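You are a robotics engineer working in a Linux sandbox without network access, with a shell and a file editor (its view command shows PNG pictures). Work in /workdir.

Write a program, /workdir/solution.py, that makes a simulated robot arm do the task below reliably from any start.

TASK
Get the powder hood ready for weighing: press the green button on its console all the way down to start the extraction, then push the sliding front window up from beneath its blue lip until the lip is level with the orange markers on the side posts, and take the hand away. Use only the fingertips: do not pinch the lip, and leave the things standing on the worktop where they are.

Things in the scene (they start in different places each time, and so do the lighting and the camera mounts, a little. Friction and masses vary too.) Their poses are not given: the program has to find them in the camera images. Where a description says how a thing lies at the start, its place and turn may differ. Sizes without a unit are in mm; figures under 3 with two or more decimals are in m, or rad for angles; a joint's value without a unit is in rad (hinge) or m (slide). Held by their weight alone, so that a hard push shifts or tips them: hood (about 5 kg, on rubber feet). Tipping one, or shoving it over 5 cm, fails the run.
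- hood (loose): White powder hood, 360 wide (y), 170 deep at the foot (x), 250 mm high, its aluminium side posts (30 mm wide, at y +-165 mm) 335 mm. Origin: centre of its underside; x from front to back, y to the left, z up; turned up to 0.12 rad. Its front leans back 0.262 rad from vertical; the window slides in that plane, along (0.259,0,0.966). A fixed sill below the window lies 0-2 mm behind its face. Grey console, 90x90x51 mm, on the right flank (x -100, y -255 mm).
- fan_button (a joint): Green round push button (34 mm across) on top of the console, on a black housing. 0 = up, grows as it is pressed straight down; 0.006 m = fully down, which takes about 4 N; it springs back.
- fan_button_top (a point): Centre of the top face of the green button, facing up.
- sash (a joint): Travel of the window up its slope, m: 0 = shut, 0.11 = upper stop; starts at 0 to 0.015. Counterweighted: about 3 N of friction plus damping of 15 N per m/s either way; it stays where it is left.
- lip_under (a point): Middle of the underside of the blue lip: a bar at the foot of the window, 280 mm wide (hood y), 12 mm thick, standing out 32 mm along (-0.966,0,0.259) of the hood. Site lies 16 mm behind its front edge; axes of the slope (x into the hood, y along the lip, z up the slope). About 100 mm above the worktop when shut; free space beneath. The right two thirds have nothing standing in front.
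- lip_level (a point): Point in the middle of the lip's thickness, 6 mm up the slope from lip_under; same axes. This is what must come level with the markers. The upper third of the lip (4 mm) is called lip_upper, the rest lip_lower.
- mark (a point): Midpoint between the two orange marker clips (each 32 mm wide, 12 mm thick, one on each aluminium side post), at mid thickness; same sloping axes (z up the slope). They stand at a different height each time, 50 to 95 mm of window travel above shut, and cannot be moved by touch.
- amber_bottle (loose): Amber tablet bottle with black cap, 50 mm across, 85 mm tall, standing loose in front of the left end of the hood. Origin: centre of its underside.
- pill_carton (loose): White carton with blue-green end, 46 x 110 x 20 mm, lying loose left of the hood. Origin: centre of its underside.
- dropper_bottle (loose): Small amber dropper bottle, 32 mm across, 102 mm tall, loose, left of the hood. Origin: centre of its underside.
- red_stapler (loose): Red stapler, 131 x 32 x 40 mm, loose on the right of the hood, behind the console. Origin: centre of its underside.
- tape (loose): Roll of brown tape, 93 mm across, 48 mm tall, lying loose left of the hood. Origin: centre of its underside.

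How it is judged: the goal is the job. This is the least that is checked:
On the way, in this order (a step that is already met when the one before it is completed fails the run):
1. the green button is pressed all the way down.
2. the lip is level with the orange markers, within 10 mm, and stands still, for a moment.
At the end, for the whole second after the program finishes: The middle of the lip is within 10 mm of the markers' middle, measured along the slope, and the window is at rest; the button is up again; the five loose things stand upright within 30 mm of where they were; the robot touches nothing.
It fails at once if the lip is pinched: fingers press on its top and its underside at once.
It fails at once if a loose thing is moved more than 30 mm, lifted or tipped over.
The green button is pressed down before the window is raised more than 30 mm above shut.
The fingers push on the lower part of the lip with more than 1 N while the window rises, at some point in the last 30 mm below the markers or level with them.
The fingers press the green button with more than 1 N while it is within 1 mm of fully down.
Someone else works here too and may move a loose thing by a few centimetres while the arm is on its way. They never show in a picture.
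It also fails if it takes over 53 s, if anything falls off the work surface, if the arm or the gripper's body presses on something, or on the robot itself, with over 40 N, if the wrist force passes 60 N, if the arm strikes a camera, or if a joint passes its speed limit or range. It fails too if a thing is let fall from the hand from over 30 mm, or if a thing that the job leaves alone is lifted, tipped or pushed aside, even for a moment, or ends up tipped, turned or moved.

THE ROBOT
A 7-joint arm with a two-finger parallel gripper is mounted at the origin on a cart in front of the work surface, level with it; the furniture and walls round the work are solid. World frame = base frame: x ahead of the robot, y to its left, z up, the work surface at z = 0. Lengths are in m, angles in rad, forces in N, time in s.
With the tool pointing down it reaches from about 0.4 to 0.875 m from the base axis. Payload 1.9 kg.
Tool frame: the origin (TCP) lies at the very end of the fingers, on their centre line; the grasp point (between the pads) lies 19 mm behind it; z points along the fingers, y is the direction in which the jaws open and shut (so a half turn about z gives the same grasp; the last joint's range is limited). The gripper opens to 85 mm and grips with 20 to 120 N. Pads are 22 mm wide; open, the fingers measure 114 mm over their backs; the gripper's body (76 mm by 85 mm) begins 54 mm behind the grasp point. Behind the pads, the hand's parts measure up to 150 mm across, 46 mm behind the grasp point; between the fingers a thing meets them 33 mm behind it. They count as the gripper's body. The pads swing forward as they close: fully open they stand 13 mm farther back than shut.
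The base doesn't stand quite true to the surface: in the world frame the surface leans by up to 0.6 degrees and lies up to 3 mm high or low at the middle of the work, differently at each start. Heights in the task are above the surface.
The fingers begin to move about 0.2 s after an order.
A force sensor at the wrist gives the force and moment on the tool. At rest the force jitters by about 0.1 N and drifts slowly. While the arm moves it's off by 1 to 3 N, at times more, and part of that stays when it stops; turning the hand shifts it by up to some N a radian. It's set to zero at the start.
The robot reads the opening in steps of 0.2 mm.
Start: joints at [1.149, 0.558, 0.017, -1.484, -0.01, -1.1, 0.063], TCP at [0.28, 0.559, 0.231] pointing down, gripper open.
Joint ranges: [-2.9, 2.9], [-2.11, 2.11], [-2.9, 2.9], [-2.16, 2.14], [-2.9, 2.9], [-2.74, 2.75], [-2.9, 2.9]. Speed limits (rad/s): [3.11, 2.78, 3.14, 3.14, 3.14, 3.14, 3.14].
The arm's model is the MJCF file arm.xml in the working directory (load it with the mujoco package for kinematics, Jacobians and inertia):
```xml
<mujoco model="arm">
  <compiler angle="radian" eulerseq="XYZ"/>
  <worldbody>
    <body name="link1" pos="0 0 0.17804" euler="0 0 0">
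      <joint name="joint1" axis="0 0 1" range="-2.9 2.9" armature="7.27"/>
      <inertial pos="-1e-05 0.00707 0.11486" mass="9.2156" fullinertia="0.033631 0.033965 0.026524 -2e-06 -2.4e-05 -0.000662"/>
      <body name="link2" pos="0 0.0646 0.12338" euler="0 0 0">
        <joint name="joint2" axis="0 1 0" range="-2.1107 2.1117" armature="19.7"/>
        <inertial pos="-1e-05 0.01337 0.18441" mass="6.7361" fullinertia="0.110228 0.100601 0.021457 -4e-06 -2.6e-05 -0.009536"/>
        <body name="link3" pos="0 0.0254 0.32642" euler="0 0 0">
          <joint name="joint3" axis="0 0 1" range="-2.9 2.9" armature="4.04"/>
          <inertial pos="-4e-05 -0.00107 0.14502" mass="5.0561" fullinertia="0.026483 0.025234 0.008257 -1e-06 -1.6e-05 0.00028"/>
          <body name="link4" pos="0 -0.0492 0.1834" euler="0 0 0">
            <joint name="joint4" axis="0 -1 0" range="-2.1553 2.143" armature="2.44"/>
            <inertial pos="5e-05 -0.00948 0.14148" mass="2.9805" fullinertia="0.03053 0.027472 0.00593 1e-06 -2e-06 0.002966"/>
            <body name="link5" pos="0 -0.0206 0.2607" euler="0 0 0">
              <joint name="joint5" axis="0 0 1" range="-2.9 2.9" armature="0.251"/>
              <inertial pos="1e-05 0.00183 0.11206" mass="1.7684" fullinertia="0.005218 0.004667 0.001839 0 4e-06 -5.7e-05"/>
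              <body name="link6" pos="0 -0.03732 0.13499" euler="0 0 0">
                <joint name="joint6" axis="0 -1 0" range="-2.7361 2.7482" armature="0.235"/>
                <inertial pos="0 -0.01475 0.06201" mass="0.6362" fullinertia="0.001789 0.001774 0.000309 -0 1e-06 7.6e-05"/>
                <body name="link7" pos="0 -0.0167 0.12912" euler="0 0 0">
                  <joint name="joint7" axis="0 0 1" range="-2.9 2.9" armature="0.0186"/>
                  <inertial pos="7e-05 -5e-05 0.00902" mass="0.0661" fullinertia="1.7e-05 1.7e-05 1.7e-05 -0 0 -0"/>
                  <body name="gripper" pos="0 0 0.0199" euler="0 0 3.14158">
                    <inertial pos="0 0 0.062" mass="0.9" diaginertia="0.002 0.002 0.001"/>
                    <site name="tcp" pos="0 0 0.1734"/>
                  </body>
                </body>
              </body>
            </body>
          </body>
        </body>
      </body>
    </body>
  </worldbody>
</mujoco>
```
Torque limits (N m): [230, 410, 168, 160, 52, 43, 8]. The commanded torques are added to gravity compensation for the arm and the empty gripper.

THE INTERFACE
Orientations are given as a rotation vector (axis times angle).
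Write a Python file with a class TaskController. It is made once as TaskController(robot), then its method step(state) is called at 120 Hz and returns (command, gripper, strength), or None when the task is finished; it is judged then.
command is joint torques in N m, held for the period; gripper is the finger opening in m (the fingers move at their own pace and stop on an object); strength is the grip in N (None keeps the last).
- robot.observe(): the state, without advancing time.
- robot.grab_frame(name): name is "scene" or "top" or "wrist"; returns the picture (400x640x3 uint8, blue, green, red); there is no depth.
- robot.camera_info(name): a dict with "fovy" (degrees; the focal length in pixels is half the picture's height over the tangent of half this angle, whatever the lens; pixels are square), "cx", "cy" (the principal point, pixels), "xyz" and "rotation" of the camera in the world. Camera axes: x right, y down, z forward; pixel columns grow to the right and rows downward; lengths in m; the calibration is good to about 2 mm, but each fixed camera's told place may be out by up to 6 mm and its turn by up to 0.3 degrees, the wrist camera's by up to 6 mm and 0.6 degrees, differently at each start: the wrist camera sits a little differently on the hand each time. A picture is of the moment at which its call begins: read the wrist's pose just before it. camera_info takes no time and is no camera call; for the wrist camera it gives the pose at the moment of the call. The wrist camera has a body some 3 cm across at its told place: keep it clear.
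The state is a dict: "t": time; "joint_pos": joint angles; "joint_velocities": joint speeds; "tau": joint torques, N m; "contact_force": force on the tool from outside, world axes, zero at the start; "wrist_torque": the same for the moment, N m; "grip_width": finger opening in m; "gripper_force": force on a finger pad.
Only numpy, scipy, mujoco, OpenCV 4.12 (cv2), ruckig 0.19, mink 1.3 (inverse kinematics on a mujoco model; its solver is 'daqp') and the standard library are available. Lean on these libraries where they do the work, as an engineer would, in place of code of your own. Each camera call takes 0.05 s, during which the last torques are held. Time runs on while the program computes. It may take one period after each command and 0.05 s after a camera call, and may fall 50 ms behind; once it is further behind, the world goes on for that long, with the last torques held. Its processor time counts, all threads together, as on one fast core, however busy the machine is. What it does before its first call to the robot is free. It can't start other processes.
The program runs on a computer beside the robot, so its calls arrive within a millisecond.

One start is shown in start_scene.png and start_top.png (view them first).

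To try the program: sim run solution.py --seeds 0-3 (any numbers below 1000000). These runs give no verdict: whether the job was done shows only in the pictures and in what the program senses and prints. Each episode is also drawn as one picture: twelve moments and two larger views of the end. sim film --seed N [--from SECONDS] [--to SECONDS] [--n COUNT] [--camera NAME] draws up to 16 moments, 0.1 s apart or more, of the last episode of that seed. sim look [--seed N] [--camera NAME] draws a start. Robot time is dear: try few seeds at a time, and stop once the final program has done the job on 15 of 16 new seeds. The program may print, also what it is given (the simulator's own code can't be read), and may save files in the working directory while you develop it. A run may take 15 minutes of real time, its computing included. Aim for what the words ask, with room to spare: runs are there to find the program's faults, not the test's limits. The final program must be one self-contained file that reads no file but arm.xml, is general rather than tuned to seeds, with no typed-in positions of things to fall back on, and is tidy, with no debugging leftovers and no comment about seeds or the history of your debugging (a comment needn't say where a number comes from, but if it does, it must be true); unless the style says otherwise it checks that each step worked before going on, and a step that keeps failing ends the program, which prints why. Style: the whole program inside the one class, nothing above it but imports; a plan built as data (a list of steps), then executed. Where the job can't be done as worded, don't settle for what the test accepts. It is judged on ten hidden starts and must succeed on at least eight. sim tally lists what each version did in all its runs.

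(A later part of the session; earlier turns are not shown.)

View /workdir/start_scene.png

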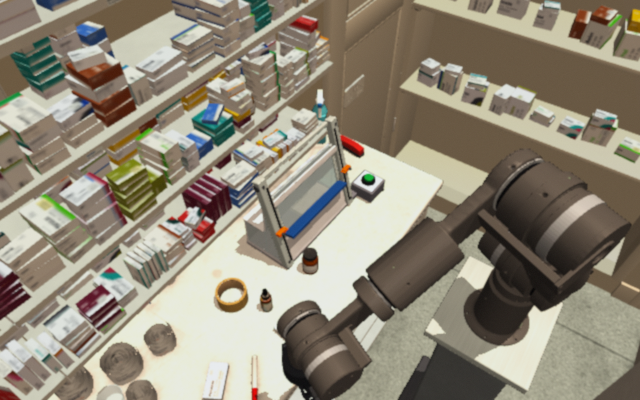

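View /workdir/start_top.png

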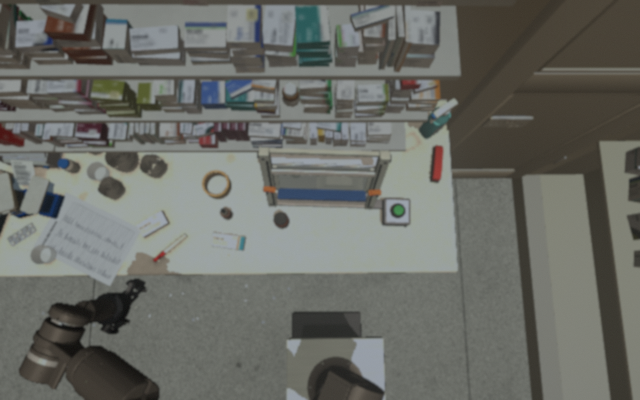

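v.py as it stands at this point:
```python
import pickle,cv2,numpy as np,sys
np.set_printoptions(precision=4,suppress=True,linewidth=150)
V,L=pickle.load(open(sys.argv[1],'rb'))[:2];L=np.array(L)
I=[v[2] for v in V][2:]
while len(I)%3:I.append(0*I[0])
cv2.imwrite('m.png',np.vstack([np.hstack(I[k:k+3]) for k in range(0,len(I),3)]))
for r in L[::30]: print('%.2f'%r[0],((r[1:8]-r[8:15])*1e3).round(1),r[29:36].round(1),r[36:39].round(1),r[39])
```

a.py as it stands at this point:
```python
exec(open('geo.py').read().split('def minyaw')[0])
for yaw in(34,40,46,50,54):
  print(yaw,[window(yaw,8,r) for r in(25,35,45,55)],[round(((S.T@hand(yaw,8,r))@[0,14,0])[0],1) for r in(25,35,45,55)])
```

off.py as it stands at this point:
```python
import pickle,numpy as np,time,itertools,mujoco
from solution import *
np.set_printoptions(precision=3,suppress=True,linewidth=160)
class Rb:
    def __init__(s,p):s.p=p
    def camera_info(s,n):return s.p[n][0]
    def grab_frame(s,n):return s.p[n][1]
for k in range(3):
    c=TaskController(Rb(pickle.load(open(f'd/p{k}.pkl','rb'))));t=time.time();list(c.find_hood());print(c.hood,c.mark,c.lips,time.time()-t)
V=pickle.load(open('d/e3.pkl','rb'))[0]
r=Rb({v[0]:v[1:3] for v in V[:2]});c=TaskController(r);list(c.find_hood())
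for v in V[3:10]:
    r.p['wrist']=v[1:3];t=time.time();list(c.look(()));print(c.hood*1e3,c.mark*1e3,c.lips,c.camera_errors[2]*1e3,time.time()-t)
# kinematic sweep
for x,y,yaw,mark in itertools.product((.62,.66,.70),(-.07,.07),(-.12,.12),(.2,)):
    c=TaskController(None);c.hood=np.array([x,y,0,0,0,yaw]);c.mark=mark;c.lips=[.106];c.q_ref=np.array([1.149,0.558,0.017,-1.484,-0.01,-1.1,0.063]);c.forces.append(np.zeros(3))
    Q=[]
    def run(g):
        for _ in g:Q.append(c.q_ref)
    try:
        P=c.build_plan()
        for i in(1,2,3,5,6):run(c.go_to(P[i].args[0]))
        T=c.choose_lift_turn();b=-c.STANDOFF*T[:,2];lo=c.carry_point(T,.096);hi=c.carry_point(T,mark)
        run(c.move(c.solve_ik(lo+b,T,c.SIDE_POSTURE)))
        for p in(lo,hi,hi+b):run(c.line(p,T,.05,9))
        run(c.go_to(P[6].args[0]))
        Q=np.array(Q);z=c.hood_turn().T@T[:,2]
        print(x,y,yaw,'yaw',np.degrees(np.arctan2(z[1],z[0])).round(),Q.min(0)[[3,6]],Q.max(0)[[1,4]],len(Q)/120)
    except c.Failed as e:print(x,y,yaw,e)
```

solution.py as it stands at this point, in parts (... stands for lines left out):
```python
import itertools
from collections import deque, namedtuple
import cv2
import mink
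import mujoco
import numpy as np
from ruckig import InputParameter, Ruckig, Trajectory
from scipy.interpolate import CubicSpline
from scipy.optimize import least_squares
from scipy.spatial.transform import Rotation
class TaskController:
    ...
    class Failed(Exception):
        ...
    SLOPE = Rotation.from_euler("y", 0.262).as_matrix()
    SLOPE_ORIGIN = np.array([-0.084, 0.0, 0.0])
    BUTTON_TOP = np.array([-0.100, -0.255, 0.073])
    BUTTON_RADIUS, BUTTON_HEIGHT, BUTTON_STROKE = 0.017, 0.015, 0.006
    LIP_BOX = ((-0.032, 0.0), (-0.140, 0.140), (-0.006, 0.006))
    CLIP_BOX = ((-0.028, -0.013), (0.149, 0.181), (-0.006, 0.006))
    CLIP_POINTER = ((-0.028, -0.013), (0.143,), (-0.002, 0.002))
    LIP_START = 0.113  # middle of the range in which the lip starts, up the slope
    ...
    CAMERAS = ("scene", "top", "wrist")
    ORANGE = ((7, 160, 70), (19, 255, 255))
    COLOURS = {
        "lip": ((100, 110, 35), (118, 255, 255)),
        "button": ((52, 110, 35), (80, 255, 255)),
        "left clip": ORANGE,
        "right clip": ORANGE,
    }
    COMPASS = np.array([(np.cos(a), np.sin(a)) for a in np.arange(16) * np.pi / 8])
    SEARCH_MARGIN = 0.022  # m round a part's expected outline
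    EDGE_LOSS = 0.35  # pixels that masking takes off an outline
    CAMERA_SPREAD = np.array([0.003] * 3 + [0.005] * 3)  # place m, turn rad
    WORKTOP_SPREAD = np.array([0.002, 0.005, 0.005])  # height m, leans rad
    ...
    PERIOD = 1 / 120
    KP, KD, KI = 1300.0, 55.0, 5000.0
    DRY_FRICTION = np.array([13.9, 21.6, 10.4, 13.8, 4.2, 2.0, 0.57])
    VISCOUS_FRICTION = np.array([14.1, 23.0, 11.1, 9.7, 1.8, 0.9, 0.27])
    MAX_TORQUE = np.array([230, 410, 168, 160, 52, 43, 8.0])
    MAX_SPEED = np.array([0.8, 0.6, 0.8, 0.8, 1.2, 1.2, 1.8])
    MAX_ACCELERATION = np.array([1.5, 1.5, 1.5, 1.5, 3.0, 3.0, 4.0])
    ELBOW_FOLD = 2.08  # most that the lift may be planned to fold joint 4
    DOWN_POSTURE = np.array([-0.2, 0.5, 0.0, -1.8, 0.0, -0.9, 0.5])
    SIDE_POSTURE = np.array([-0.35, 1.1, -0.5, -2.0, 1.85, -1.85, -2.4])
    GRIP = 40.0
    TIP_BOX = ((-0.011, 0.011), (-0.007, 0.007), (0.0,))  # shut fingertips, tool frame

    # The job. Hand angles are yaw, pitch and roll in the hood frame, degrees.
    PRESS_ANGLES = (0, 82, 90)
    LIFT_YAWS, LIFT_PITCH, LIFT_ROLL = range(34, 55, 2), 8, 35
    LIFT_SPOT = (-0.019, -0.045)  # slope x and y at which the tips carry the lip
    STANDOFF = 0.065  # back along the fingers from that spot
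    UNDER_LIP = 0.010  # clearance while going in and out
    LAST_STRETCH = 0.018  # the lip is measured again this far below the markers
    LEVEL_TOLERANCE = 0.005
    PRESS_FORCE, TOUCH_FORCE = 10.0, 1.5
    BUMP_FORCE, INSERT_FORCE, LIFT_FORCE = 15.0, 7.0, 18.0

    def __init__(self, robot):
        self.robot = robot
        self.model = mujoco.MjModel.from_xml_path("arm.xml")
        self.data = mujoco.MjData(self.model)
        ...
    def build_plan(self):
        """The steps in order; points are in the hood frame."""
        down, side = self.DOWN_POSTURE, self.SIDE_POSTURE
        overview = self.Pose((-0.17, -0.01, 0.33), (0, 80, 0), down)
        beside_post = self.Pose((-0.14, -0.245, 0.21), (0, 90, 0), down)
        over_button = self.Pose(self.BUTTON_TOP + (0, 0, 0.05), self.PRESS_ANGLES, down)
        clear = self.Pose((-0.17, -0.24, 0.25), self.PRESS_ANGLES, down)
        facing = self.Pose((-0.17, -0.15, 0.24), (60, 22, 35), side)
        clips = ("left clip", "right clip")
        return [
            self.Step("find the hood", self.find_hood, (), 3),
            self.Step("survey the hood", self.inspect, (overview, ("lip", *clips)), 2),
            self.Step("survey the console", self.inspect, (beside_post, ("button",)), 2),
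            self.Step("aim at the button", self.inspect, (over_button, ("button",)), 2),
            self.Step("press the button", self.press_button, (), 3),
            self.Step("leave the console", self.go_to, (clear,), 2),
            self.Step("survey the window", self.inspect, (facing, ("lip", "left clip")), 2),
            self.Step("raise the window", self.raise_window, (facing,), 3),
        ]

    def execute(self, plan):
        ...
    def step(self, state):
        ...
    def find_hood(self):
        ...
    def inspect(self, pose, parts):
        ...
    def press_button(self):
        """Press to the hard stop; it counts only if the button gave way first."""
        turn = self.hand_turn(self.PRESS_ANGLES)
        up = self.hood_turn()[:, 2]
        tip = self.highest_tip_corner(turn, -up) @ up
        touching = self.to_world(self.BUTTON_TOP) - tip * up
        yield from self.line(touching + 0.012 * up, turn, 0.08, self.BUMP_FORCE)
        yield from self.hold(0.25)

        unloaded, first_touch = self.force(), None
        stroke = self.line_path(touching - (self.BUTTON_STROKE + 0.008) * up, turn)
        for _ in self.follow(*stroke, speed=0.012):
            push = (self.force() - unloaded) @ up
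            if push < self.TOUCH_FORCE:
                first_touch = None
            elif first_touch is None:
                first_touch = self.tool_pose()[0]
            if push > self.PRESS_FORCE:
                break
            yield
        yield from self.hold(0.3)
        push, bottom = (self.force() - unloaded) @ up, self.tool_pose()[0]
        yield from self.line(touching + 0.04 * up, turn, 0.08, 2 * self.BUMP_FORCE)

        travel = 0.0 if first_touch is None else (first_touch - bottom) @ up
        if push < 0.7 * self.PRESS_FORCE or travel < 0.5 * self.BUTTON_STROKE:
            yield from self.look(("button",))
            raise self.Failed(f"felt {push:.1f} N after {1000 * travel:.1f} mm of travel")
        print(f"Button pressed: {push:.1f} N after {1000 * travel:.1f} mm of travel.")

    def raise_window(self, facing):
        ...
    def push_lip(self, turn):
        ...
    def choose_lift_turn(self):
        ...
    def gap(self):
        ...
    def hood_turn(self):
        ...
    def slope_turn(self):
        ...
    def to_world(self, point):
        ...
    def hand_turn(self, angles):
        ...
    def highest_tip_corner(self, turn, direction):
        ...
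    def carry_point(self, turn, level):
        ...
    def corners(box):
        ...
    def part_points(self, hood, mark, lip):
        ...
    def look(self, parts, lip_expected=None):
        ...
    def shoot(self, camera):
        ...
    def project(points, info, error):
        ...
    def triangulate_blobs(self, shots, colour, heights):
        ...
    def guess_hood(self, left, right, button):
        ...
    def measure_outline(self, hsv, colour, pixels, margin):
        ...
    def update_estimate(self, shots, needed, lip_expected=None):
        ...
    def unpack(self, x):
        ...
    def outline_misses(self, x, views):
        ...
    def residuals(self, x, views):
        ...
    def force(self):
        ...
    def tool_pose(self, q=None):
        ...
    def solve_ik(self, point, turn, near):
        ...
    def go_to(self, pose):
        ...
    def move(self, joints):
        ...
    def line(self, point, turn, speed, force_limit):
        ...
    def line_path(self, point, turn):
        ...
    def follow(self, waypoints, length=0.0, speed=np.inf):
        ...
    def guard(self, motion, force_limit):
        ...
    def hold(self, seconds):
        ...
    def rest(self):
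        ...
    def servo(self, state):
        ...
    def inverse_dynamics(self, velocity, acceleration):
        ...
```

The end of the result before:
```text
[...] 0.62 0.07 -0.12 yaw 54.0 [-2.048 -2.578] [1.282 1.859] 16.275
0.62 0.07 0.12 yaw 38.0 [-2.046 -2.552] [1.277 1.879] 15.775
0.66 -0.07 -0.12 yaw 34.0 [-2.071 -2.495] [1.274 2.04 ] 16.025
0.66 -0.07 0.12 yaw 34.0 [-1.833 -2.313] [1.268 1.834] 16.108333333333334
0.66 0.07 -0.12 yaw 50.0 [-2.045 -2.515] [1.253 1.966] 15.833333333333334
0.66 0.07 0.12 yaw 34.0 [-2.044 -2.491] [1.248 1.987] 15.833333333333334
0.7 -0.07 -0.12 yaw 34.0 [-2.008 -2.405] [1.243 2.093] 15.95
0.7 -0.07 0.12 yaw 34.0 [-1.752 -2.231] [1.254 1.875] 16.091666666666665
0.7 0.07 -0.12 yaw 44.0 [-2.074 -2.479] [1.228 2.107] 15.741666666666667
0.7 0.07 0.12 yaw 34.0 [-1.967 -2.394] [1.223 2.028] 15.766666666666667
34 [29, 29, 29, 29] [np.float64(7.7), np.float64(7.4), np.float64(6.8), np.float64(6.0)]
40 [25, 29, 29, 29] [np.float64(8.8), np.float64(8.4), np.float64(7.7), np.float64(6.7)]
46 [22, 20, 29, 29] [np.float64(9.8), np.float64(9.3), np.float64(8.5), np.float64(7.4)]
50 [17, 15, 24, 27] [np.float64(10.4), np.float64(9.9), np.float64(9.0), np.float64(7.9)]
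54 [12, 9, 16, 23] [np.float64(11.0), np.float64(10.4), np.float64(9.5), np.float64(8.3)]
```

```bash
cd /workdir; sed -i 's/range(34, 55, 2), 8, 35/range(34, 57, 2), 8, 50/' solution.py; cat solution.py dbg_tail.py > dbg.py; sim run dbg.py --seeds 2
```

```text
seed 2: ran (24.42 s, 0.48 s of it while the program computed)
  peaks (forces smoothed over 0.04 s; joint_speed as a share of its limit): {'wrist_N': 15.28, 'joint_speed': 0.56}
  printed:
    t0.1 [632.7, 36.6, -1.1, 4.1, -0.0, -98.9] mark 190.4 [116.7] [-0.0, -0.0, 0.0, 0.0, 0.0, 0.0] cpu 0.11
    t2.5 [626.2, 37.2, -4.0, 2.9, 0.7, -102.3] mark 190.1 [116.2] [0.3, -3.7, -0.1, 2.2, -1.9, -2.2] cpu 0.20
    t4.2 [624.6, 38.5, -3.6, 5.8, 1.7, -101.4] mark 189.6 [116.3] [0.0, -1.6, -0.0, 3.6, -3.2, -2.9] cpu 0.14
    t5.8 [628.2, 41.0, -4.0, 8.1, 2.5, -100.7] mark 189.8 [116.6] [-2.0, -5.4, -0.4, 2.5, -4.8, -3.4] cpu 0.22
    Button pressed: 15.0 N after 4.9 mm of travel.
    t13.3 [627.9, 41.7, -1.8, 9.3, 3.0, -99.4] mark 189.7 [116.4] [-2.3, -4.7, -2.5, 2.6, -5.2, -4.7] cpu 0.23
    yaw 48.0
    t14.8 [628.1, 41.7, -1.8, 9.4, 2.0, -100.0] mark 189.8 [116.4] [-2.2, -4.7, -2.6, 3.0, -5.8, -4.4] cpu 0.17
    t18.5 [628.2, 41.8, -1.5, 9.9, 2.4, -99.8] mark 189.6 [116.1 172.3] [-2.5, -4.5, -2.7, 3.8, -5.1, -4.2] cpu 0.23
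    t23.0 [628.2, 41.8, -1.5, 9.9, 2.5, -99.9] mark 189.5 [116.1 172.2 189.4] [-2.4, -4.4, -2.7, 3.9, -5.4, -4.5] cpu 0.31
    Done: the lip is -0.1 mm from the markers.
    d/r4.pkl
seed 2 drawn, picture: /workdir/pics/film_5_2.png
1 run
```

View /workdir/pics/film_5_2.png

```bash
cd /workdir; cat > v.py <<'E'
import pickle,cv2,numpy as np,sys
np.set_printoptions(precision=1,suppress=True,linewidth=150)
V,L=pickle.load(open(sys.argv[1],'rb'))[:2];L=np.array(L)
I=[v[2] for v in V][1:]
while len(I)%3:I.append(0*I[0])
cv2.imwrite('m.png',np.vstack([np.hstack(I[k:k+3]) for k in range(0,len(I),3)]))
for a,b,n in eval(sys.argv[2]):
  for r in L[(L[:,0]>a)&(L[:,0]<b)][::n]: print('%.2f'%r[0],r[4:7]*1e3,(r[1:4]-r[4:7])*1e3,r[7:10])
E
python v.py d/r4.pkl "[(6.8,9.2,6),(15,22,12)]"
```

View /workdir/m.png

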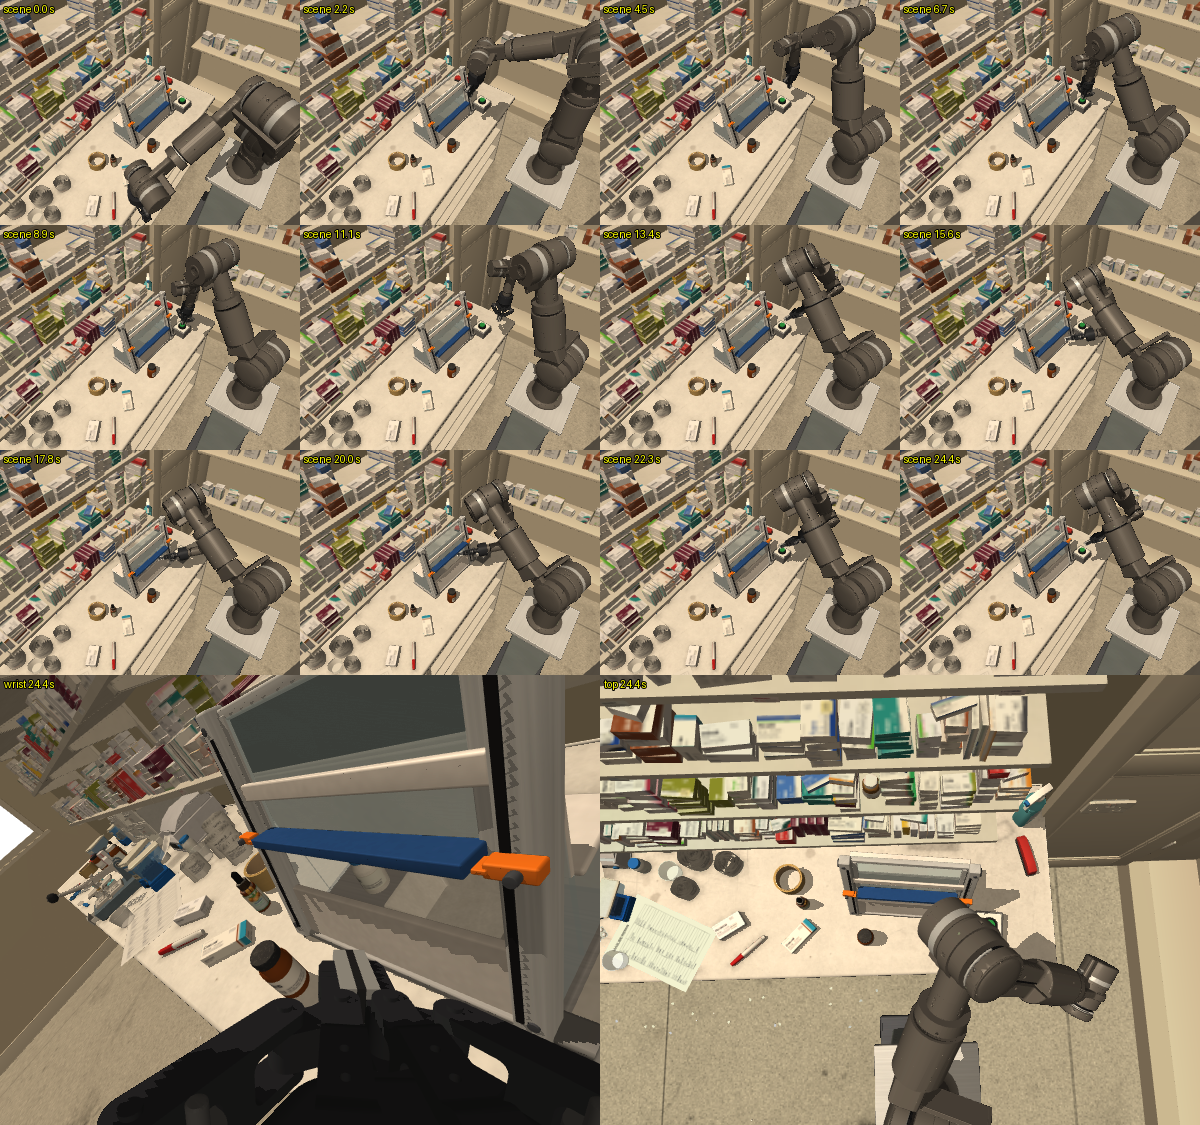

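```text
6.81 [ 503.3 -203.5   80.3] [-0.1  0.1 -0.1] [-1.  -0.1  0.1]
6.86 [ 503.3 -203.5   80.3] [-0.1  0.1 -0.2] [-1.1  0.3  0.1]
6.91 [ 503.3 -203.5   80.3] [-0.1  0.1 -0.1] [-1.1  0.2 -0. ]
6.96 [ 503.3 -203.5   80.3] [-0.1  0.1 -0.1] [-0.9  0.4  0. ]
7.01 [ 503.3 -203.5   80.1] [-0.1  0.1 -0.2] [-1.2  0.2  0.6]
7.06 [ 503.2 -203.5   79.3] [-0.   0.1  0. ] [-0.8  0.2  0. ]
7.11 [ 503.  -203.5   78.6] [0.1 0.2 0.1] [-1.2  0.3  0.1]
7.16 [ 503.  -203.6   78. ] [0.2 0.2 0.1] [-1.3  0.2  0. ]
7.21 [ 503.  -203.6   77.5] [0.1 0.3 0. ] [-1.1  0.2  0.3]
7.26 [ 503.  -203.6   76.8] [0.2 0.3 0. ] [-1.3 -0.4  0.2]
7.31 [ 503.2 -203.3   76.2] [ 0.  -0.   0.1] [-1.1  0.3  0.3]
7.36 [ 503.2 -203.2   75.6] [-0.  -0.1  0.1] [-1.4  0.4  0.1]
7.41 [ 503.2 -203.2   75. ] [-0.  -0.1  0. ] [-1.4  0.3  0.2]
7.46 [ 503.2 -203.3   74.4] [-0.  -0.1  0. ] [-1.1  0.3  0. ]
7.51 [ 503.2 -203.3   73.8] [-0.  -0.1  0. ] [-1.   0.2 -0.3]
7.56 [ 503.2 -203.3   73.2] [-0.  -0.1  0. ] [-1.2  0.2  0.1]
7.61 [ 503.2 -203.3   72.7] [-0. -0.  0.] [-0.9  0.3  0.4]
7.66 [ 503.1 -203.3   72.1] [ 0. -0. -0.] [-1.   0.1  0. ]
7.71 [ 503.2 -203.3   71.5] [-0.  0. -0.] [-1.2  0.1 -0.2]
7.76 [ 503.2 -203.3   70.9] [ 0. -0.  0.] [-1.4  0.1 -0.2]
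7.81 [ 503.2 -203.3   70.3] [-0. -0. -0.] [-1.5  0.2  1.1]
7.86 [ 503.2 -203.3   69.7] [-0.  0. -0.] [-1.6  0.2  1.5]
7.91 [ 503.2 -203.3   69.1] [-0. -0. -0.] [-1.5  0.2  1.7]
7.96 [ 503.2 -203.3   68.5] [-0.  0. -0.] [-1.4  0.2  2.1]
8.01 [ 503.2 -203.3   67.9] [-0.  0. -0.] [-1.3  0.2  2.4]
8.06 [ 503.2 -203.3   67.3] [-0.  0. -0.] [-1.3  0.4  2.8]
8.11 [ 503.2 -203.3   66.7] [-0. -0. -0.] [-1.3  0.2  3.2]
8.16 [ 503.2 -203.3   66.1] [-0.  0. -0.] [-1.5  0.5  3.4]
8.21 [ 503.2 -203.3   65.5] [-0.  0. -0.] [-1.8  0.5  3.3]
8.26 [ 503.2 -203.3   64.9] [-0.  0. -0.] [-1.5  0.5  3.5]
8.31 [ 503.2 -203.3   64.3] [-0.  0. -0.] [-2.2  0.9  7.2]
8.36 [ 503.1 -203.3   63.9] [ 0.   0.  -0.1] [-3.4  1.4 15.8]
8.41 [ 503.1 -203.3   64. ] [ 0.   0.  -0.1] [-3.   1.3 15.6]
8.46 [ 503.2 -203.3   64. ] [-0.   0.  -0.1] [-3.2  1.4 15.1]
8.51 [ 503.2 -203.3   64. ] [-0.   0.  -0.1] [-3.4  1.2 14.9]
8.56 [ 503.2 -203.3   64. ] [-0.   0.  -0.1] [-3.2  1.2 15.1]
8.61 [ 503.2 -203.3   64. ] [-0.   0.  -0.1] [-3.2  1.1 15. ]
8.66 [ 503.1 -203.3   64. ] [-0.   0.  -0.1] [-3.2  1.3 15.1]
8.71 [ 503.2 -203.3   64.1] [-0.   0.   0.1] [-3.2  1.1 12.4]
8.76 [ 503.1 -203.2   65. ] [ 0.  -0.   0.3] [-0.9 -0.5  2.4]
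8.81 [ 503.2 -203.1   67.6] [-0.1 -0.2  0.4] [-1.7 -2.5  1.9]
8.86 [ 503.3 -202.9   71.3] [-0.1 -0.4  0.4] [-1.1  0.1 -0.1]
8.91 [ 503.2 -202.8   75.3] [-0.  -0.5  0.3] [-1.2  0.3 -0.3]
8.96 [ 503.1 -203.    79.4] [ 0.  -0.4  0.3] [-1.4  0.4 -0.6]
9.01 [ 503.1 -203.1   83.4] [ 0.  -0.3  0.3] [-1.6  0.3 -0.1]
9.06 [ 503.2 -203.2   87.5] [ 0.  -0.2  0.2] [-1.  -0.   0.1]
9.11 [ 503.2 -203.3   91.5] [ 0.  -0.2  0.2] [-1.3  0.2 -0.2]
9.16 [ 503.2 -203.4   95.5] [ 0.  -0.2  0.1] [-0.9 -0.5 -0.7]
15.01 [496.6 -37.1  96.4] [ 0.4 -0.1 -0.2] [-1.2 -0.6 -0.5]
15.11 [500.1 -34.1  95.8] [ 0.2 -0.1 -0.2] [-1.2  0.  -0.6]
15.21 [503.8 -30.8  95. ] [ 0.2 -0.1 -0.1] [-0.4  0.1 -0.8]
15.31 [507.4 -27.5  94.3] [ 0.2 -0.1 -0.1] [-0.6 -0.3 -0.4]
15.41 [511.3 -24.2  93.6] [ 0.   0.  -0.1] [-0.3 -0.6 -0.1]
15.51 [514.9 -20.9  92.9] [-0. -0. -0.] [-1.   0.2 -0.2]
15.61 [518.6 -17.6  92.2] [-0.  0. -0.] [-0.7 -0.4 -0.3]
15.71 [522.3 -14.2  91.5] [-0. -0. -0.] [-0.4 -0.5 -0.5]
15.81 [525.9 -10.9  90.8] [-0.  0.  0.] [-0.5 -0.  -0.6]
15.91 [529.6  -7.6  90.2] [-0.  0.  0.] [-0.4  0.1 -0.4]
16.01 [533.3  -4.2  89.5] [-0.  0. -0.] [-0.6 -0.9 -0.3]
16.11 [536.9  -0.9  88.8] [-0.  0. -0.] [-1.  -0.4 -0.4]
16.21 [540.6   2.4  88.1] [-0.  0.  0.] [-0.2 -0.6 -0.8]
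16.31 [543.5   5.1  87.6] [-0. -0. -0.] [ 0.  -0.  -0.3]
16.41 [543.7   5.4  87.5] [0.1 0.1 0. ] [-0.5 -0.3 -0.7]
16.51 [544.1   5.3  88.5] [-0.1  0.1 -0.2] [-0.6 -0.9 -0.9]
16.61 [545.2   5.2  91.7] [-0.3  0.  -0. ] [-0.8 -0.  -0.8]
16.71 [546.3   5.   95.5] [-0.3  0.1  0. ] [-0.7 -0.4 -0.9]
16.81 [547.3   4.7  98.6] [-0.3  0.3  0.7] [-2.5  0.5 -4. ]
16.91 [548.4   4.5 102.7] [-0.4  0.3  0.5] [-2.7  0.7 -2.9]
17.01 [549.6   4.3 106.8] [-0.5  0.4  0.3] [-2.   1.3 -3.9]
17.11 [550.3   4.4 110.7] [-0.2  0.2  0.3] [-1.4  0.9 -4. ]
17.21 [551.3   4.2 114.6] [-0.2  0.2  0.2] [-0.9  0.7 -4.7]
17.31 [552.3   4.1 118.5] [-0.2  0.2  0.1] [-0.4  0.7 -4.3]
17.41 [553.4   4.  122.4] [-0.2  0.1  0.1] [-0.5  0.7 -4.5]
17.51 [554.4   3.9 126.3] [-0.1  0.1  0.1] [-0.   0.1 -4.8]
17.61 [555.4   3.8 130.2] [-0.1  0.1  0. ] [-0.1 -0.1 -4.2]
17.71 [556.4   3.7 134.1] [-0.1  0.1 -0. ] [-0.  -0.5 -4.6]
17.81 [557.5   3.5 138. ] [-0.1  0.1 -0. ] [-0.3  0.5 -4.4]
17.91 [558.5   3.4 141.9] [-0.2  0.1 -0. ] [-0.6  0.1 -4.2]
18.01 [559.6   3.3 145.8] [-0.2  0.  -0.1] [-0.6  0.1 -4.2]
18.11 [560.6   3.1 149.4] [-0.2  0.1 -0.1] [-0.8  1.  -3.8]
18.21 [561.    3.  150.9] [-0.2  0.1 -0.2] [-1.   0.6 -3.4]
18.31 [561.    3.  150.9] [-0.2  0.1 -0.2] [-0.9  0.8 -3.1]
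18.41 [561.    3.  150.9] [-0.2  0.1 -0.2] [ 0.2  0.7 -3.1]
18.64 [560.8   3.1 150.9] [-0.1 -0.  -0.2] [ 0.3  0.3 -3.1]
18.74 [561.    3.  151.2] [-0.1  0.1  0.2] [-0.4  0.9 -4. ]
18.84 [561.6   2.9 152.9] [-0.1  0.1  0.4] [-1.1  0.7 -3.9]
18.94 [562.1   2.8 155.1] [-0.2  0.1  0.2] [-1.5  1.3 -3.8]
19.04 [562.7   2.7 157.1] [-0.2  0.1  0.1] [-1.7  0.9 -3.7]
19.14 [563.2   2.7 159.1] [-0.2  0.2  0.1] [-1.9  1.1 -3.9]
19.24 [563.8   2.6 161.1] [-0.3  0.2 -0. ] [-2.   1.2 -3.5]
19.34 [564.3   2.5 163. ] [-0.3  0.2 -0. ] [-1.8  1.4 -3.6]
19.44 [564.9   2.4 165. ] [-0.3  0.2 -0.1] [-1.7  1.6 -4. ]
19.54 [565.4   2.3 166.9] [-0.3  0.2 -0.1] [-2.   2.1 -3.7]
19.64 [565.6   2.2 167.7] [-0.3  0.3 -0.1] [-2.1  1.9 -3.3]
19.74 [565.6   2.2 167.7] [-0.3  0.3 -0.1] [-2.2  1.8 -3.1]
19.84 [565.6   2.2 167.7] [-0.3  0.3 -0.1] [-2.   1.8 -3. ]
19.94 [565.6   2.2 167.7] [-0.3  0.3 -0.1] [-2.1  2.1 -3.2]
20.04 [565.6   2.2 167.7] [-0.3  0.3 -0.1] [-2.1  1.8 -3.1]
20.14 [565.6   2.2 167.7] [-0.3  0.3 -0.1] [-1.9  1.9 -3.1]
20.24 [565.6   2.2 167.7] [-0.3  0.3 -0.1] [-2.2  1.8 -3.2]
20.34 [565.6   2.2 167.6] [-0.3  0.3 -0.3] [-1.7  1.1 -2.2]
20.44 [564.8   2.1 164.5] [-0.2  0.4  0.3] [-0.4 -0.3 -0.2]
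20.54 [563.8   2.3 160.9] [-0.1  0.2  0. ] [-0.3 -0.3 -1. ]
20.64 [563.3   2.3 158.4] [-0.3  0.3 -0. ] [-0.3 -0.3 -0.8]
20.74 [563.2   2.3 158.1] [-0.3  0.2 -0. ] [-0.6 -0.3 -0.5]
20.84 [560.    3.2 158.1] [ 1.9 -1.6  0.2] [-0.4  0.1 -0.5]
20.94 [555.9  -2.  159.1] [ 1.  -1.   0.1] [-0.2 -0.4 -0.6]
21.04 [549.1  -9.  160.5] [ 0.6 -0.6 -0. ] [-0.4  0.6 -0. ]
21.14 [541.9 -15.9 161.8] [ 0.4 -0.4  0. ] [-0.7 -0.3 -0.8]
21.24 [534.8 -22.8 163.2] [ 0.2 -0.2 -0. ] [-0.8  0.4 -0.7]
21.34 [527.5 -29.5 164.5] [ 0.2 -0.2  0. ] [-0.4 -0.  -0.5]
21.44 [520.5 -36.1 165.9] [ 0.1 -0.1 -0. ] [-0.7 -0.7 -0.7]
21.54 [516.1 -40.2 166.7] [-0. -0. -0.] [-0.7 -0.4 -0.6]
21.64 [515.5 -40.8 166.8] [-0.1 -0.1 -0. ] [-0.2 -0.1 -0.6]
21.74 [515.4 -41.1 166.8] [-0.2  0.1  0.2] [-0.4 -0.1 -0.9]
21.84 [513.4 -42.1 168.9] [ 0.2 -0.   0.2] [ 0.3 -0.4 -1.4]
21.94 [508.8 -45.5 174.5] [0.2 0.  0.3] [-0.1 -0.7 -0.9]
```

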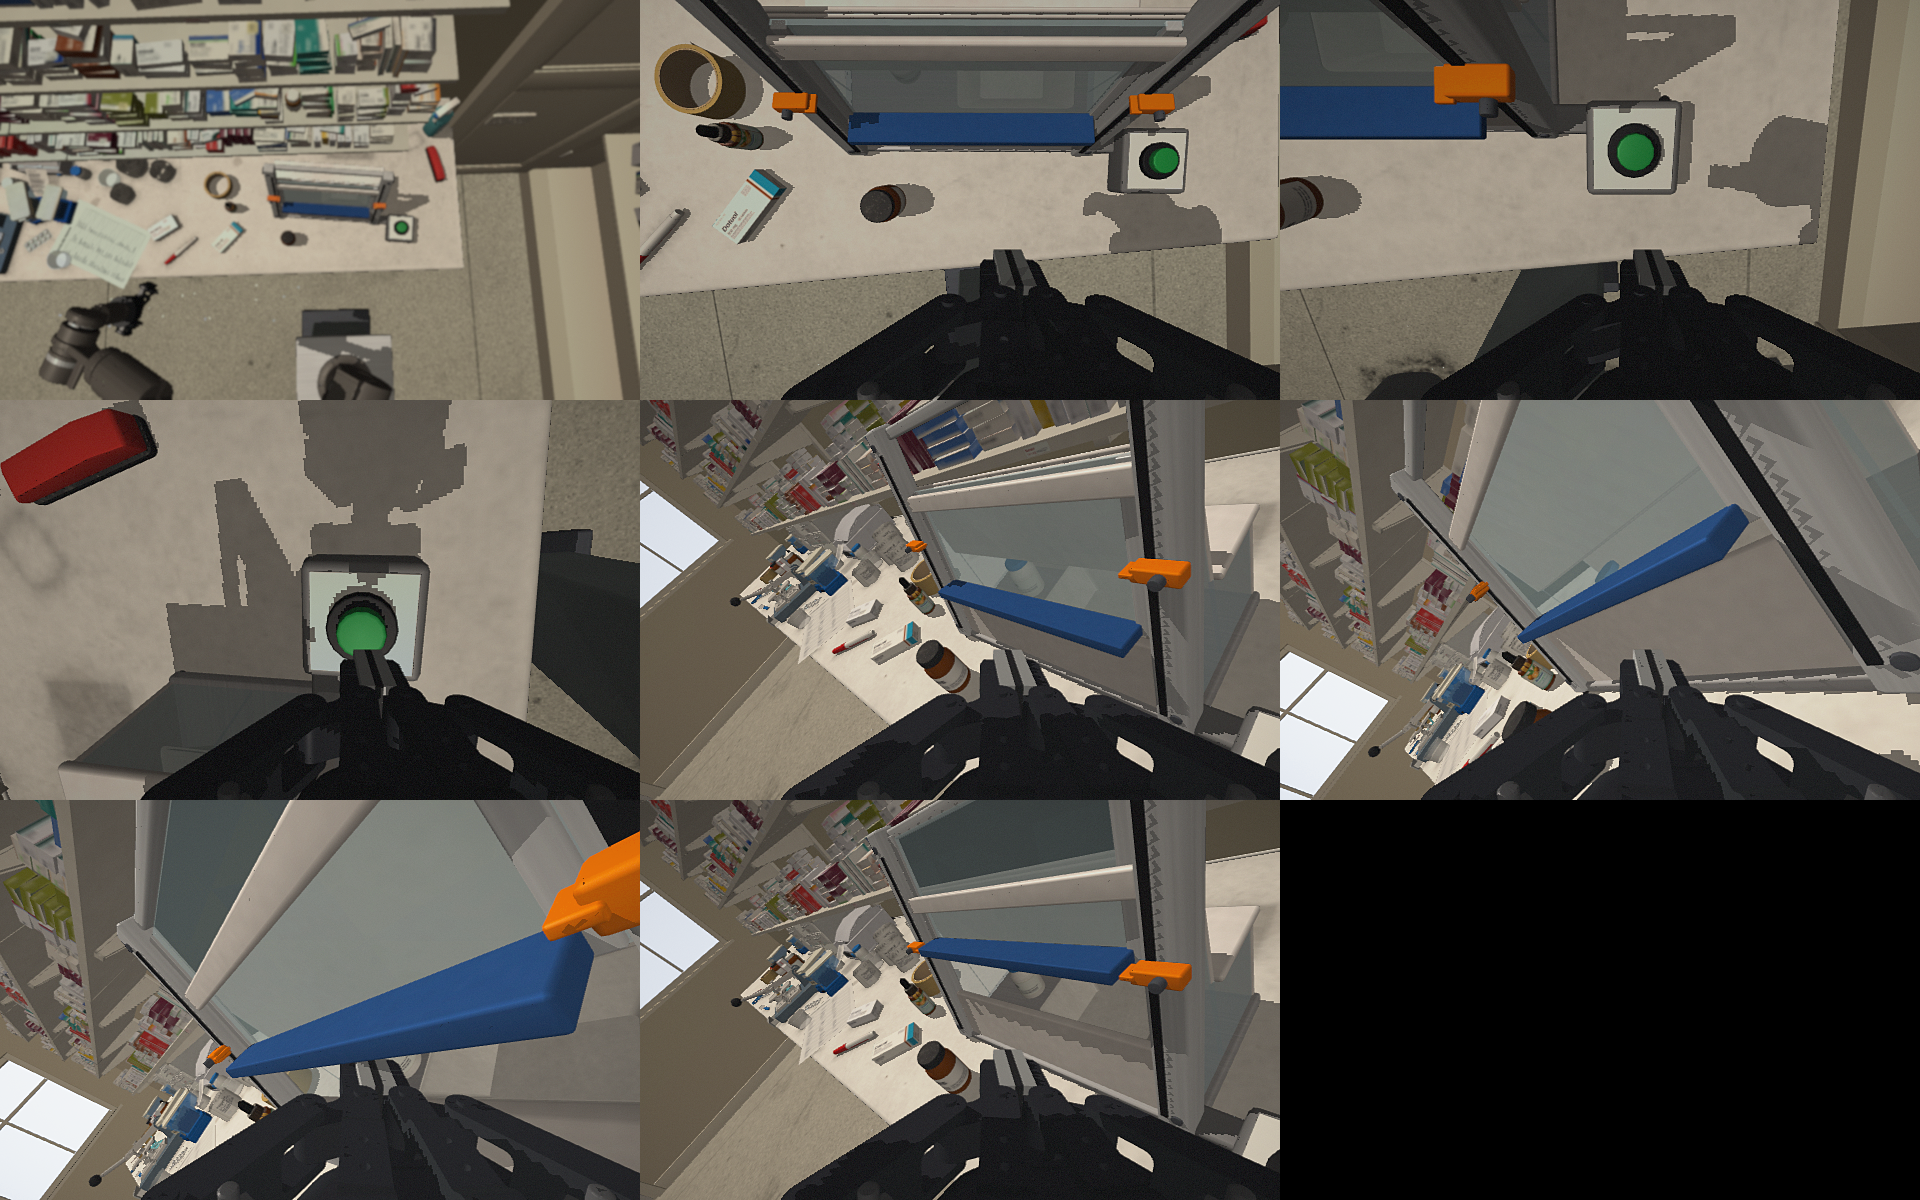

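```bash
cd /workdir; python - <<'E'
s=open('solution.py').read()
s=s.replace("self.BUTTON_TOP + (0, 0, 0.05)","self.BUTTON_TOP + (0, 0, 0.075)").replace("PRESS_FORCE, TOUCH_FORCE = 10.0","PRESS_FORCE, TOUCH_FORCE = 9.0").replace("speed=0.012","speed=0.010").replace("touching + 0.012 * up","touching + 0.014 * up").replace("(self.BUTTON_STROKE + 0.008)","(self.BUTTON_STROKE + 0.010)")
open('solution.py','w').write(s)
s=open('off.py').read()
s=s.replace("        print(x,y,yaw,'yaw'","        B=[]\n        for q in Q[::10]:c.tool_pose(q);B.append(c.data.xpos[4:].copy())\n        B=np.array(B).reshape(-1,3);print('   most right',B[B[:,1].argmin()],'low',B[B[:,2].argmin()])\n        print(x,y,yaw,'yaw'")
open('off.py','w').write(s)
E
python off.py | tail -24; cat > a.py <<'E'
import pickle,cv2,numpy as np
from scipy.spatial.transform import Rotation as R
p=pickle.load(open('d/p1.pkl','rb'));out=[]
for n in('scene','top'):
    c,I=p[n];I=cv2.resize(I,None,fx=1.5,fy=1.5);f=200/np.tan(np.radians(c['fovy'])/2)
    for y,col in((-.6,(0,0,255)),(-.75,(0,255,0)),(-.9,(255,0,0))):
      for z in(0,.35):
        X=(np.array([[-.1,y,z],[.6,y,z]])-c['xyz'])@R.from_rotvec(c['rotation']).as_matrix();u=((X[:,:2]/X[:,2:]*f+[c['cx'],c['cy']])*1.5).astype(int);cv2.line(I,tuple(u[0]),tuple(u[1]),col,1+(z>0))
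    out.append(I)
cv2.imwrite('m.png',np.hstack(out))
E
python a.py
```

View /workdir/m.png

```text
   most right [ 0.268 -0.445  0.366] low [ 0.386 -0.192  0.104]
0.62 -0.07 -0.12 yaw 38.0 [-2.069 -2.305] [1.294 1.906] 15.925
   most right [ 0.367 -0.517  0.368] low [ 0.413 -0.235  0.104]
0.62 -0.07 0.12 yaw 34.0 [-1.908 -2.151] [1.274 1.768] 16.108333333333334
   most right [ 0.268 -0.306  0.365] low [ 0.415 -0.09   0.104]
0.62 0.07 -0.12 yaw 54.0 [-2.06 -2.33] [1.27  1.846] 16.283333333333335
   most right [ 0.367 -0.378  0.367] low [ 0.421 -0.104  0.104]
0.62 0.07 0.12 yaw 38.0 [-2.059 -2.304] [1.265 1.866] 15.716666666666667
   most right [ 0.307 -0.444  0.368] low [ 0.423 -0.186  0.104]
0.66 -0.07 -0.12 yaw 36.0 [-2.048 -2.23 ] [1.26  1.996] 15.916666666666666
   most right [ 0.406 -0.517  0.369] low [ 0.453 -0.235  0.104]
0.66 -0.07 0.12 yaw 34.0 [-1.833 -2.064] [1.253 1.816] 16.1
   most right [ 0.308 -0.305  0.367] low [ 0.447 -0.081  0.104]
0.66 0.07 -0.12 yaw 50.0 [-2.058 -2.269] [1.241 1.954] 15.825
   most right [ 0.406 -0.377  0.368] low [ 0.453 -0.095  0.104]
0.66 0.07 0.12 yaw 34.0 [-2.057 -2.245] [1.237 1.975] 15.816666666666666
   most right [ 0.347 -0.444  0.369] low [ 0.46  -0.181  0.104]
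0.7 -0.07 -0.12 yaw 34.0 [-2.02  -2.162] [1.232 2.081] 15.958333333333334
   most right [ 0.445 -0.516  0.37 ] low [ 0.493 -0.235  0.104]
0.7 -0.07 0.12 yaw 34.0 [-1.752 -1.982] [1.24  1.857] 16.075
   most right [ 0.347 -0.304  0.368] low [ 0.479 -0.072  0.104]
0.7 0.07 -0.12 yaw 46.0 [-2.051 -2.214] [1.216 2.062] 15.708333333333334
   most right [ 0.446 -0.376  0.369] low [ 0.493 -0.095  0.104]
0.7 0.07 0.12 yaw 34.0 [-1.979 -2.149] [1.211 2.015] 15.75
```

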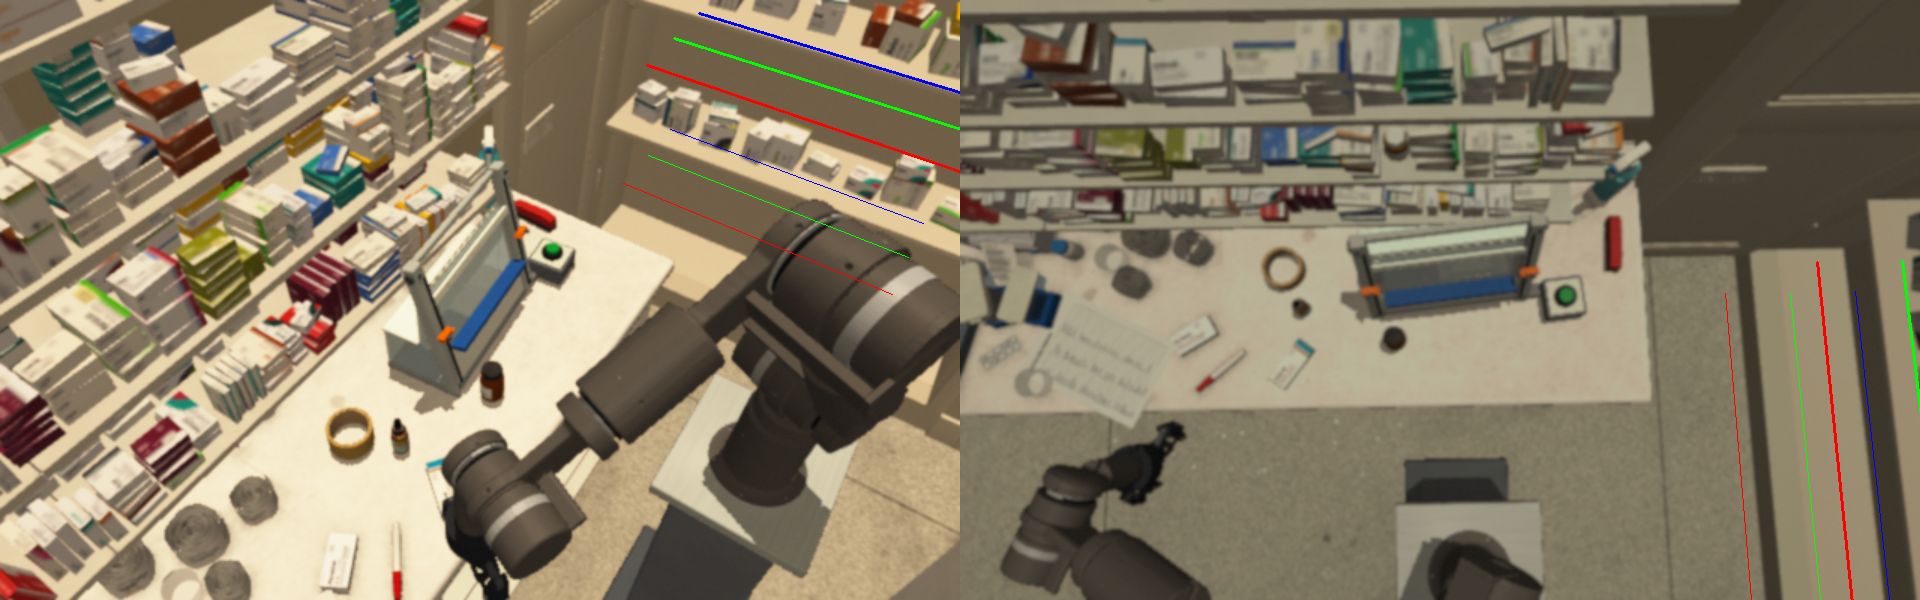

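```bash
cd /workdir; cat solution.py dbg_tail.py > dbg.py; sim run dbg.py --seeds 3-6
```

```text
seed 3: ran (25.66 s, 0.46 s of it while the program computed)
  peaks (forces smoothed over 0.04 s; joint_speed as a share of its limit): {'wrist_N': 13.48, 'joint_speed': 0.56}
  printed:
    t0.1 [678.0, -29.6, -0.2, -1.4, -0.9, 20.7] mark 176.3 [110.8] [0.0, -0.0, -0.0, 0.0, -0.0, -0.0] cpu 0.17
    t2.8 [677.1, -30.4, -1.0, -1.5, -1.3, 19.9] mark 176.9 [109.8] [-0.2, -0.1, -1.3, 1.0, 1.0, -0.4] cpu 0.18
    t4.3 [677.6, -31.0, -0.9, 1.3, -0.0, 21.8] mark 175.7 [109.5] [-1.0, 0.5, -0.1, 4.1, 5.1, -0.5] cpu 0.18
    t6.0 [677.6, -29.1, -1.0, 2.1, -0.2, 22.2] mark 176.1 [109.9] [-2.5, 0.2, -0.4, 3.8, 4.4, -0.9] cpu 0.21
    Button pressed: 12.5 N after 5.2 mm of travel.
    t14.4 [678.6, -29.4, -3.9, 2.5, -0.6, 20.1] mark 176.3 [109.8] [-2.4, -0.9, 2.1, 3.6, 3.6, 1.1] cpu 0.27
    yaw 34.0
    t16.0 [678.8, -29.3, -3.9, 2.7, -1.4, 20.0] mark 176.7 [109.5] [-2.4, -1.2, 1.8, 2.9, 3.3, 1.0] cpu 0.20
    t19.5 [678.9, -29.3, -3.6, 3.4, -0.9, 19.1] mark 176.4 [109.  158.4] [-2.2, -0.8, 1.6, 4.3, 2.6, 1.5] cpu 0.21
    t24.2 [678.9, -29.3, -3.6, 3.3, -0.8, 19.1] mark 176.3 [108.9 158.4 176.1] [-2.2, -0.7, 1.6, 4.5, 2.4, 1.4] cpu 0.27
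    Done: the lip is -0.2 mm from the markers.
    d/r6.pkl
seed 4: ran (24.5 s, 0.62 s of it while the program computed)
  peaks (forces smoothed over 0.04 s; joint_speed as a share of its limit): {'wrist_N': 12.27, 'joint_speed': 0.56}
  printed:
    t0.1 [640.5, 61.7, -0.3, -0.4, 2.5, 100.2] mark 166.8 [115.] [0.0, 0.0, 0.0, -0.0, -0.0, -0.0] cpu 0.14
    t2.5 [638.3, 64.2, -4.3, -1.6, 10.7, 107.2] mark 169.9 [116.6] [0.6, 0.2, 0.0, 0.9, -0.6, 2.6] cpu 0.21
    t4.2 [636.3, 63.2, -4.1, -1.3, 19.4, 105.6] mark 169.4 [117.3] [0.6, 0.5, -0.5, -0.8, 0.5, 5.2] cpu 0.14
    t5.8 [636.9, 65.0, -3.9, -0.4, 18.7, 106.0] mark 169.7 [117.6] [-0.7, -0.2, -1.2, -0.7, -0.3, 4.9] cpu 0.41
    Button pressed: 12.3 N after 5.2 mm of travel.
    t13.7 [637.9, 67.1, -0.3, -0.6, 16.3, 107.1] mark 170.1 [117.8] [-2.7, 0.2, -4.8, 2.0, -0.3, 4.1] cpu 0.18
    yaw 36.0
    t15.1 [638.0, 65.9, -0.4, -0.8, 12.6, 105.3] mark 170.4 [117.9] [-1.7, 1.2, -4.8, 3.3, -0.8, 5.5] cpu 0.28
    t18.3 [638.0, 65.6, -0.2, -0.3, 13.3, 104.3] mark 170.2 [117.4 152.6] [-1.4, 1.8, -4.9, 4.7, -1.2, 6.4] cpu 0.33
    t23.0 [638.0, 65.6, -0.3, -0.5, 13.7, 104.2] mark 170.1 [117.4 152.5 170.3] [-1.3, 1.9, -4.9, 4.9, -1.5, 6.1] cpu 0.33
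    Done: the lip is +0.2 mm from the markers.
    d/r7.pkl
seed 5: ran (24.82 s, 0.57 s of it while the program computed)
  peaks (forces smoothed over 0.04 s; joint_speed as a share of its limit): {'wrist_N': 12.66, 'joint_speed': 0.56}
  printed:
    t0.1 [686.4, 30.1, -0.7, 1.8, 0.5, -54.9] mark 174.2 [109.8] [-0.0, -0.0, -0.0, 0.0, -0.0, 0.0] cpu 0.20
    t2.6 [686.9, 30.6, -6.2, 0.7, 1.6, -56.4] mark 175.2 [109.4] [0.4, 0.0, 0.6, 2.6, 0.1, -1.4] cpu 0.18
    t4.2 [685.2, 32.2, -5.2, 7.8, 9.3, -54.5] mark 173.6 [109.2] [-0.4, 1.1, 0.4, 2.7, -0.0, -1.8] cpu 0.15
    t5.9 [682.8, 35.2, -6.1, 9.0, 10.8, -53.9] mark 174.0 [109.5] [-2.9, 2.9, 1.0, 1.6, -1.0, -2.2] cpu 0.34
    Button pressed: 12.7 N after 5.8 mm of travel.
    t13.8 [682.5, 35.9, -3.2, 9.2, 10.1, -52.6] mark 174.1 [109.3] [-3.1, 4.0, -2.0, 2.2, -1.4, -3.8] cpu 0.24
    yaw 40.0
    t15.4 [682.6, 35.9, -3.2, 9.3, 8.8, -52.6] mark 174.4 [108.7] [-3.3, 3.7, -2.1, 1.2, -1.2, -4.0] cpu 0.20
    t18.9 [682.7, 35.9, -2.8, 10.3, 10.0, -53.3] mark 174.1 [108.2 156.1] [-3.1, 4.1, -2.3, 2.5, -1.9, -3.5] cpu 0.23
    t23.4 [682.7, 35.9, -2.9, 10.0, 9.9, -53.4] mark 174.0 [108.2 156.1 174. ] [-3.0, 4.2, -2.3, 2.5, -1.9, -3.8] cpu 0.28
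    Done: the lip is +0.0 mm from the markers.
    d/r8.pkl
seed 6: ran (2.35 s)
  peaks (forces smoothed over 0.04 s; joint_speed as a share of its limit): {'wrist_N': 0.12, 'joint_speed': 0.0}
  printed:
    find the hood: try 1 of 3 failed: no two clips and a button that lie as on the hood
    find the hood: try 2 of 3 failed: no two clips and a button that lie as on the hood
    find the hood: try 3 of 3 failed: no two clips and a button that lie as on the hood
    Stopped: could not find the hood.
    d/r5.pkl
seed 3 drawn, picture: /workdir/pics/film_9_3.png
seed 4 drawn, picture: /workdir/pics/film_9_4.png
seed 5 drawn, picture: /workdir/pics/film_9_5.png
seed 6 drawn, picture: /workdir/pics/film_9_6.png
4 run
```

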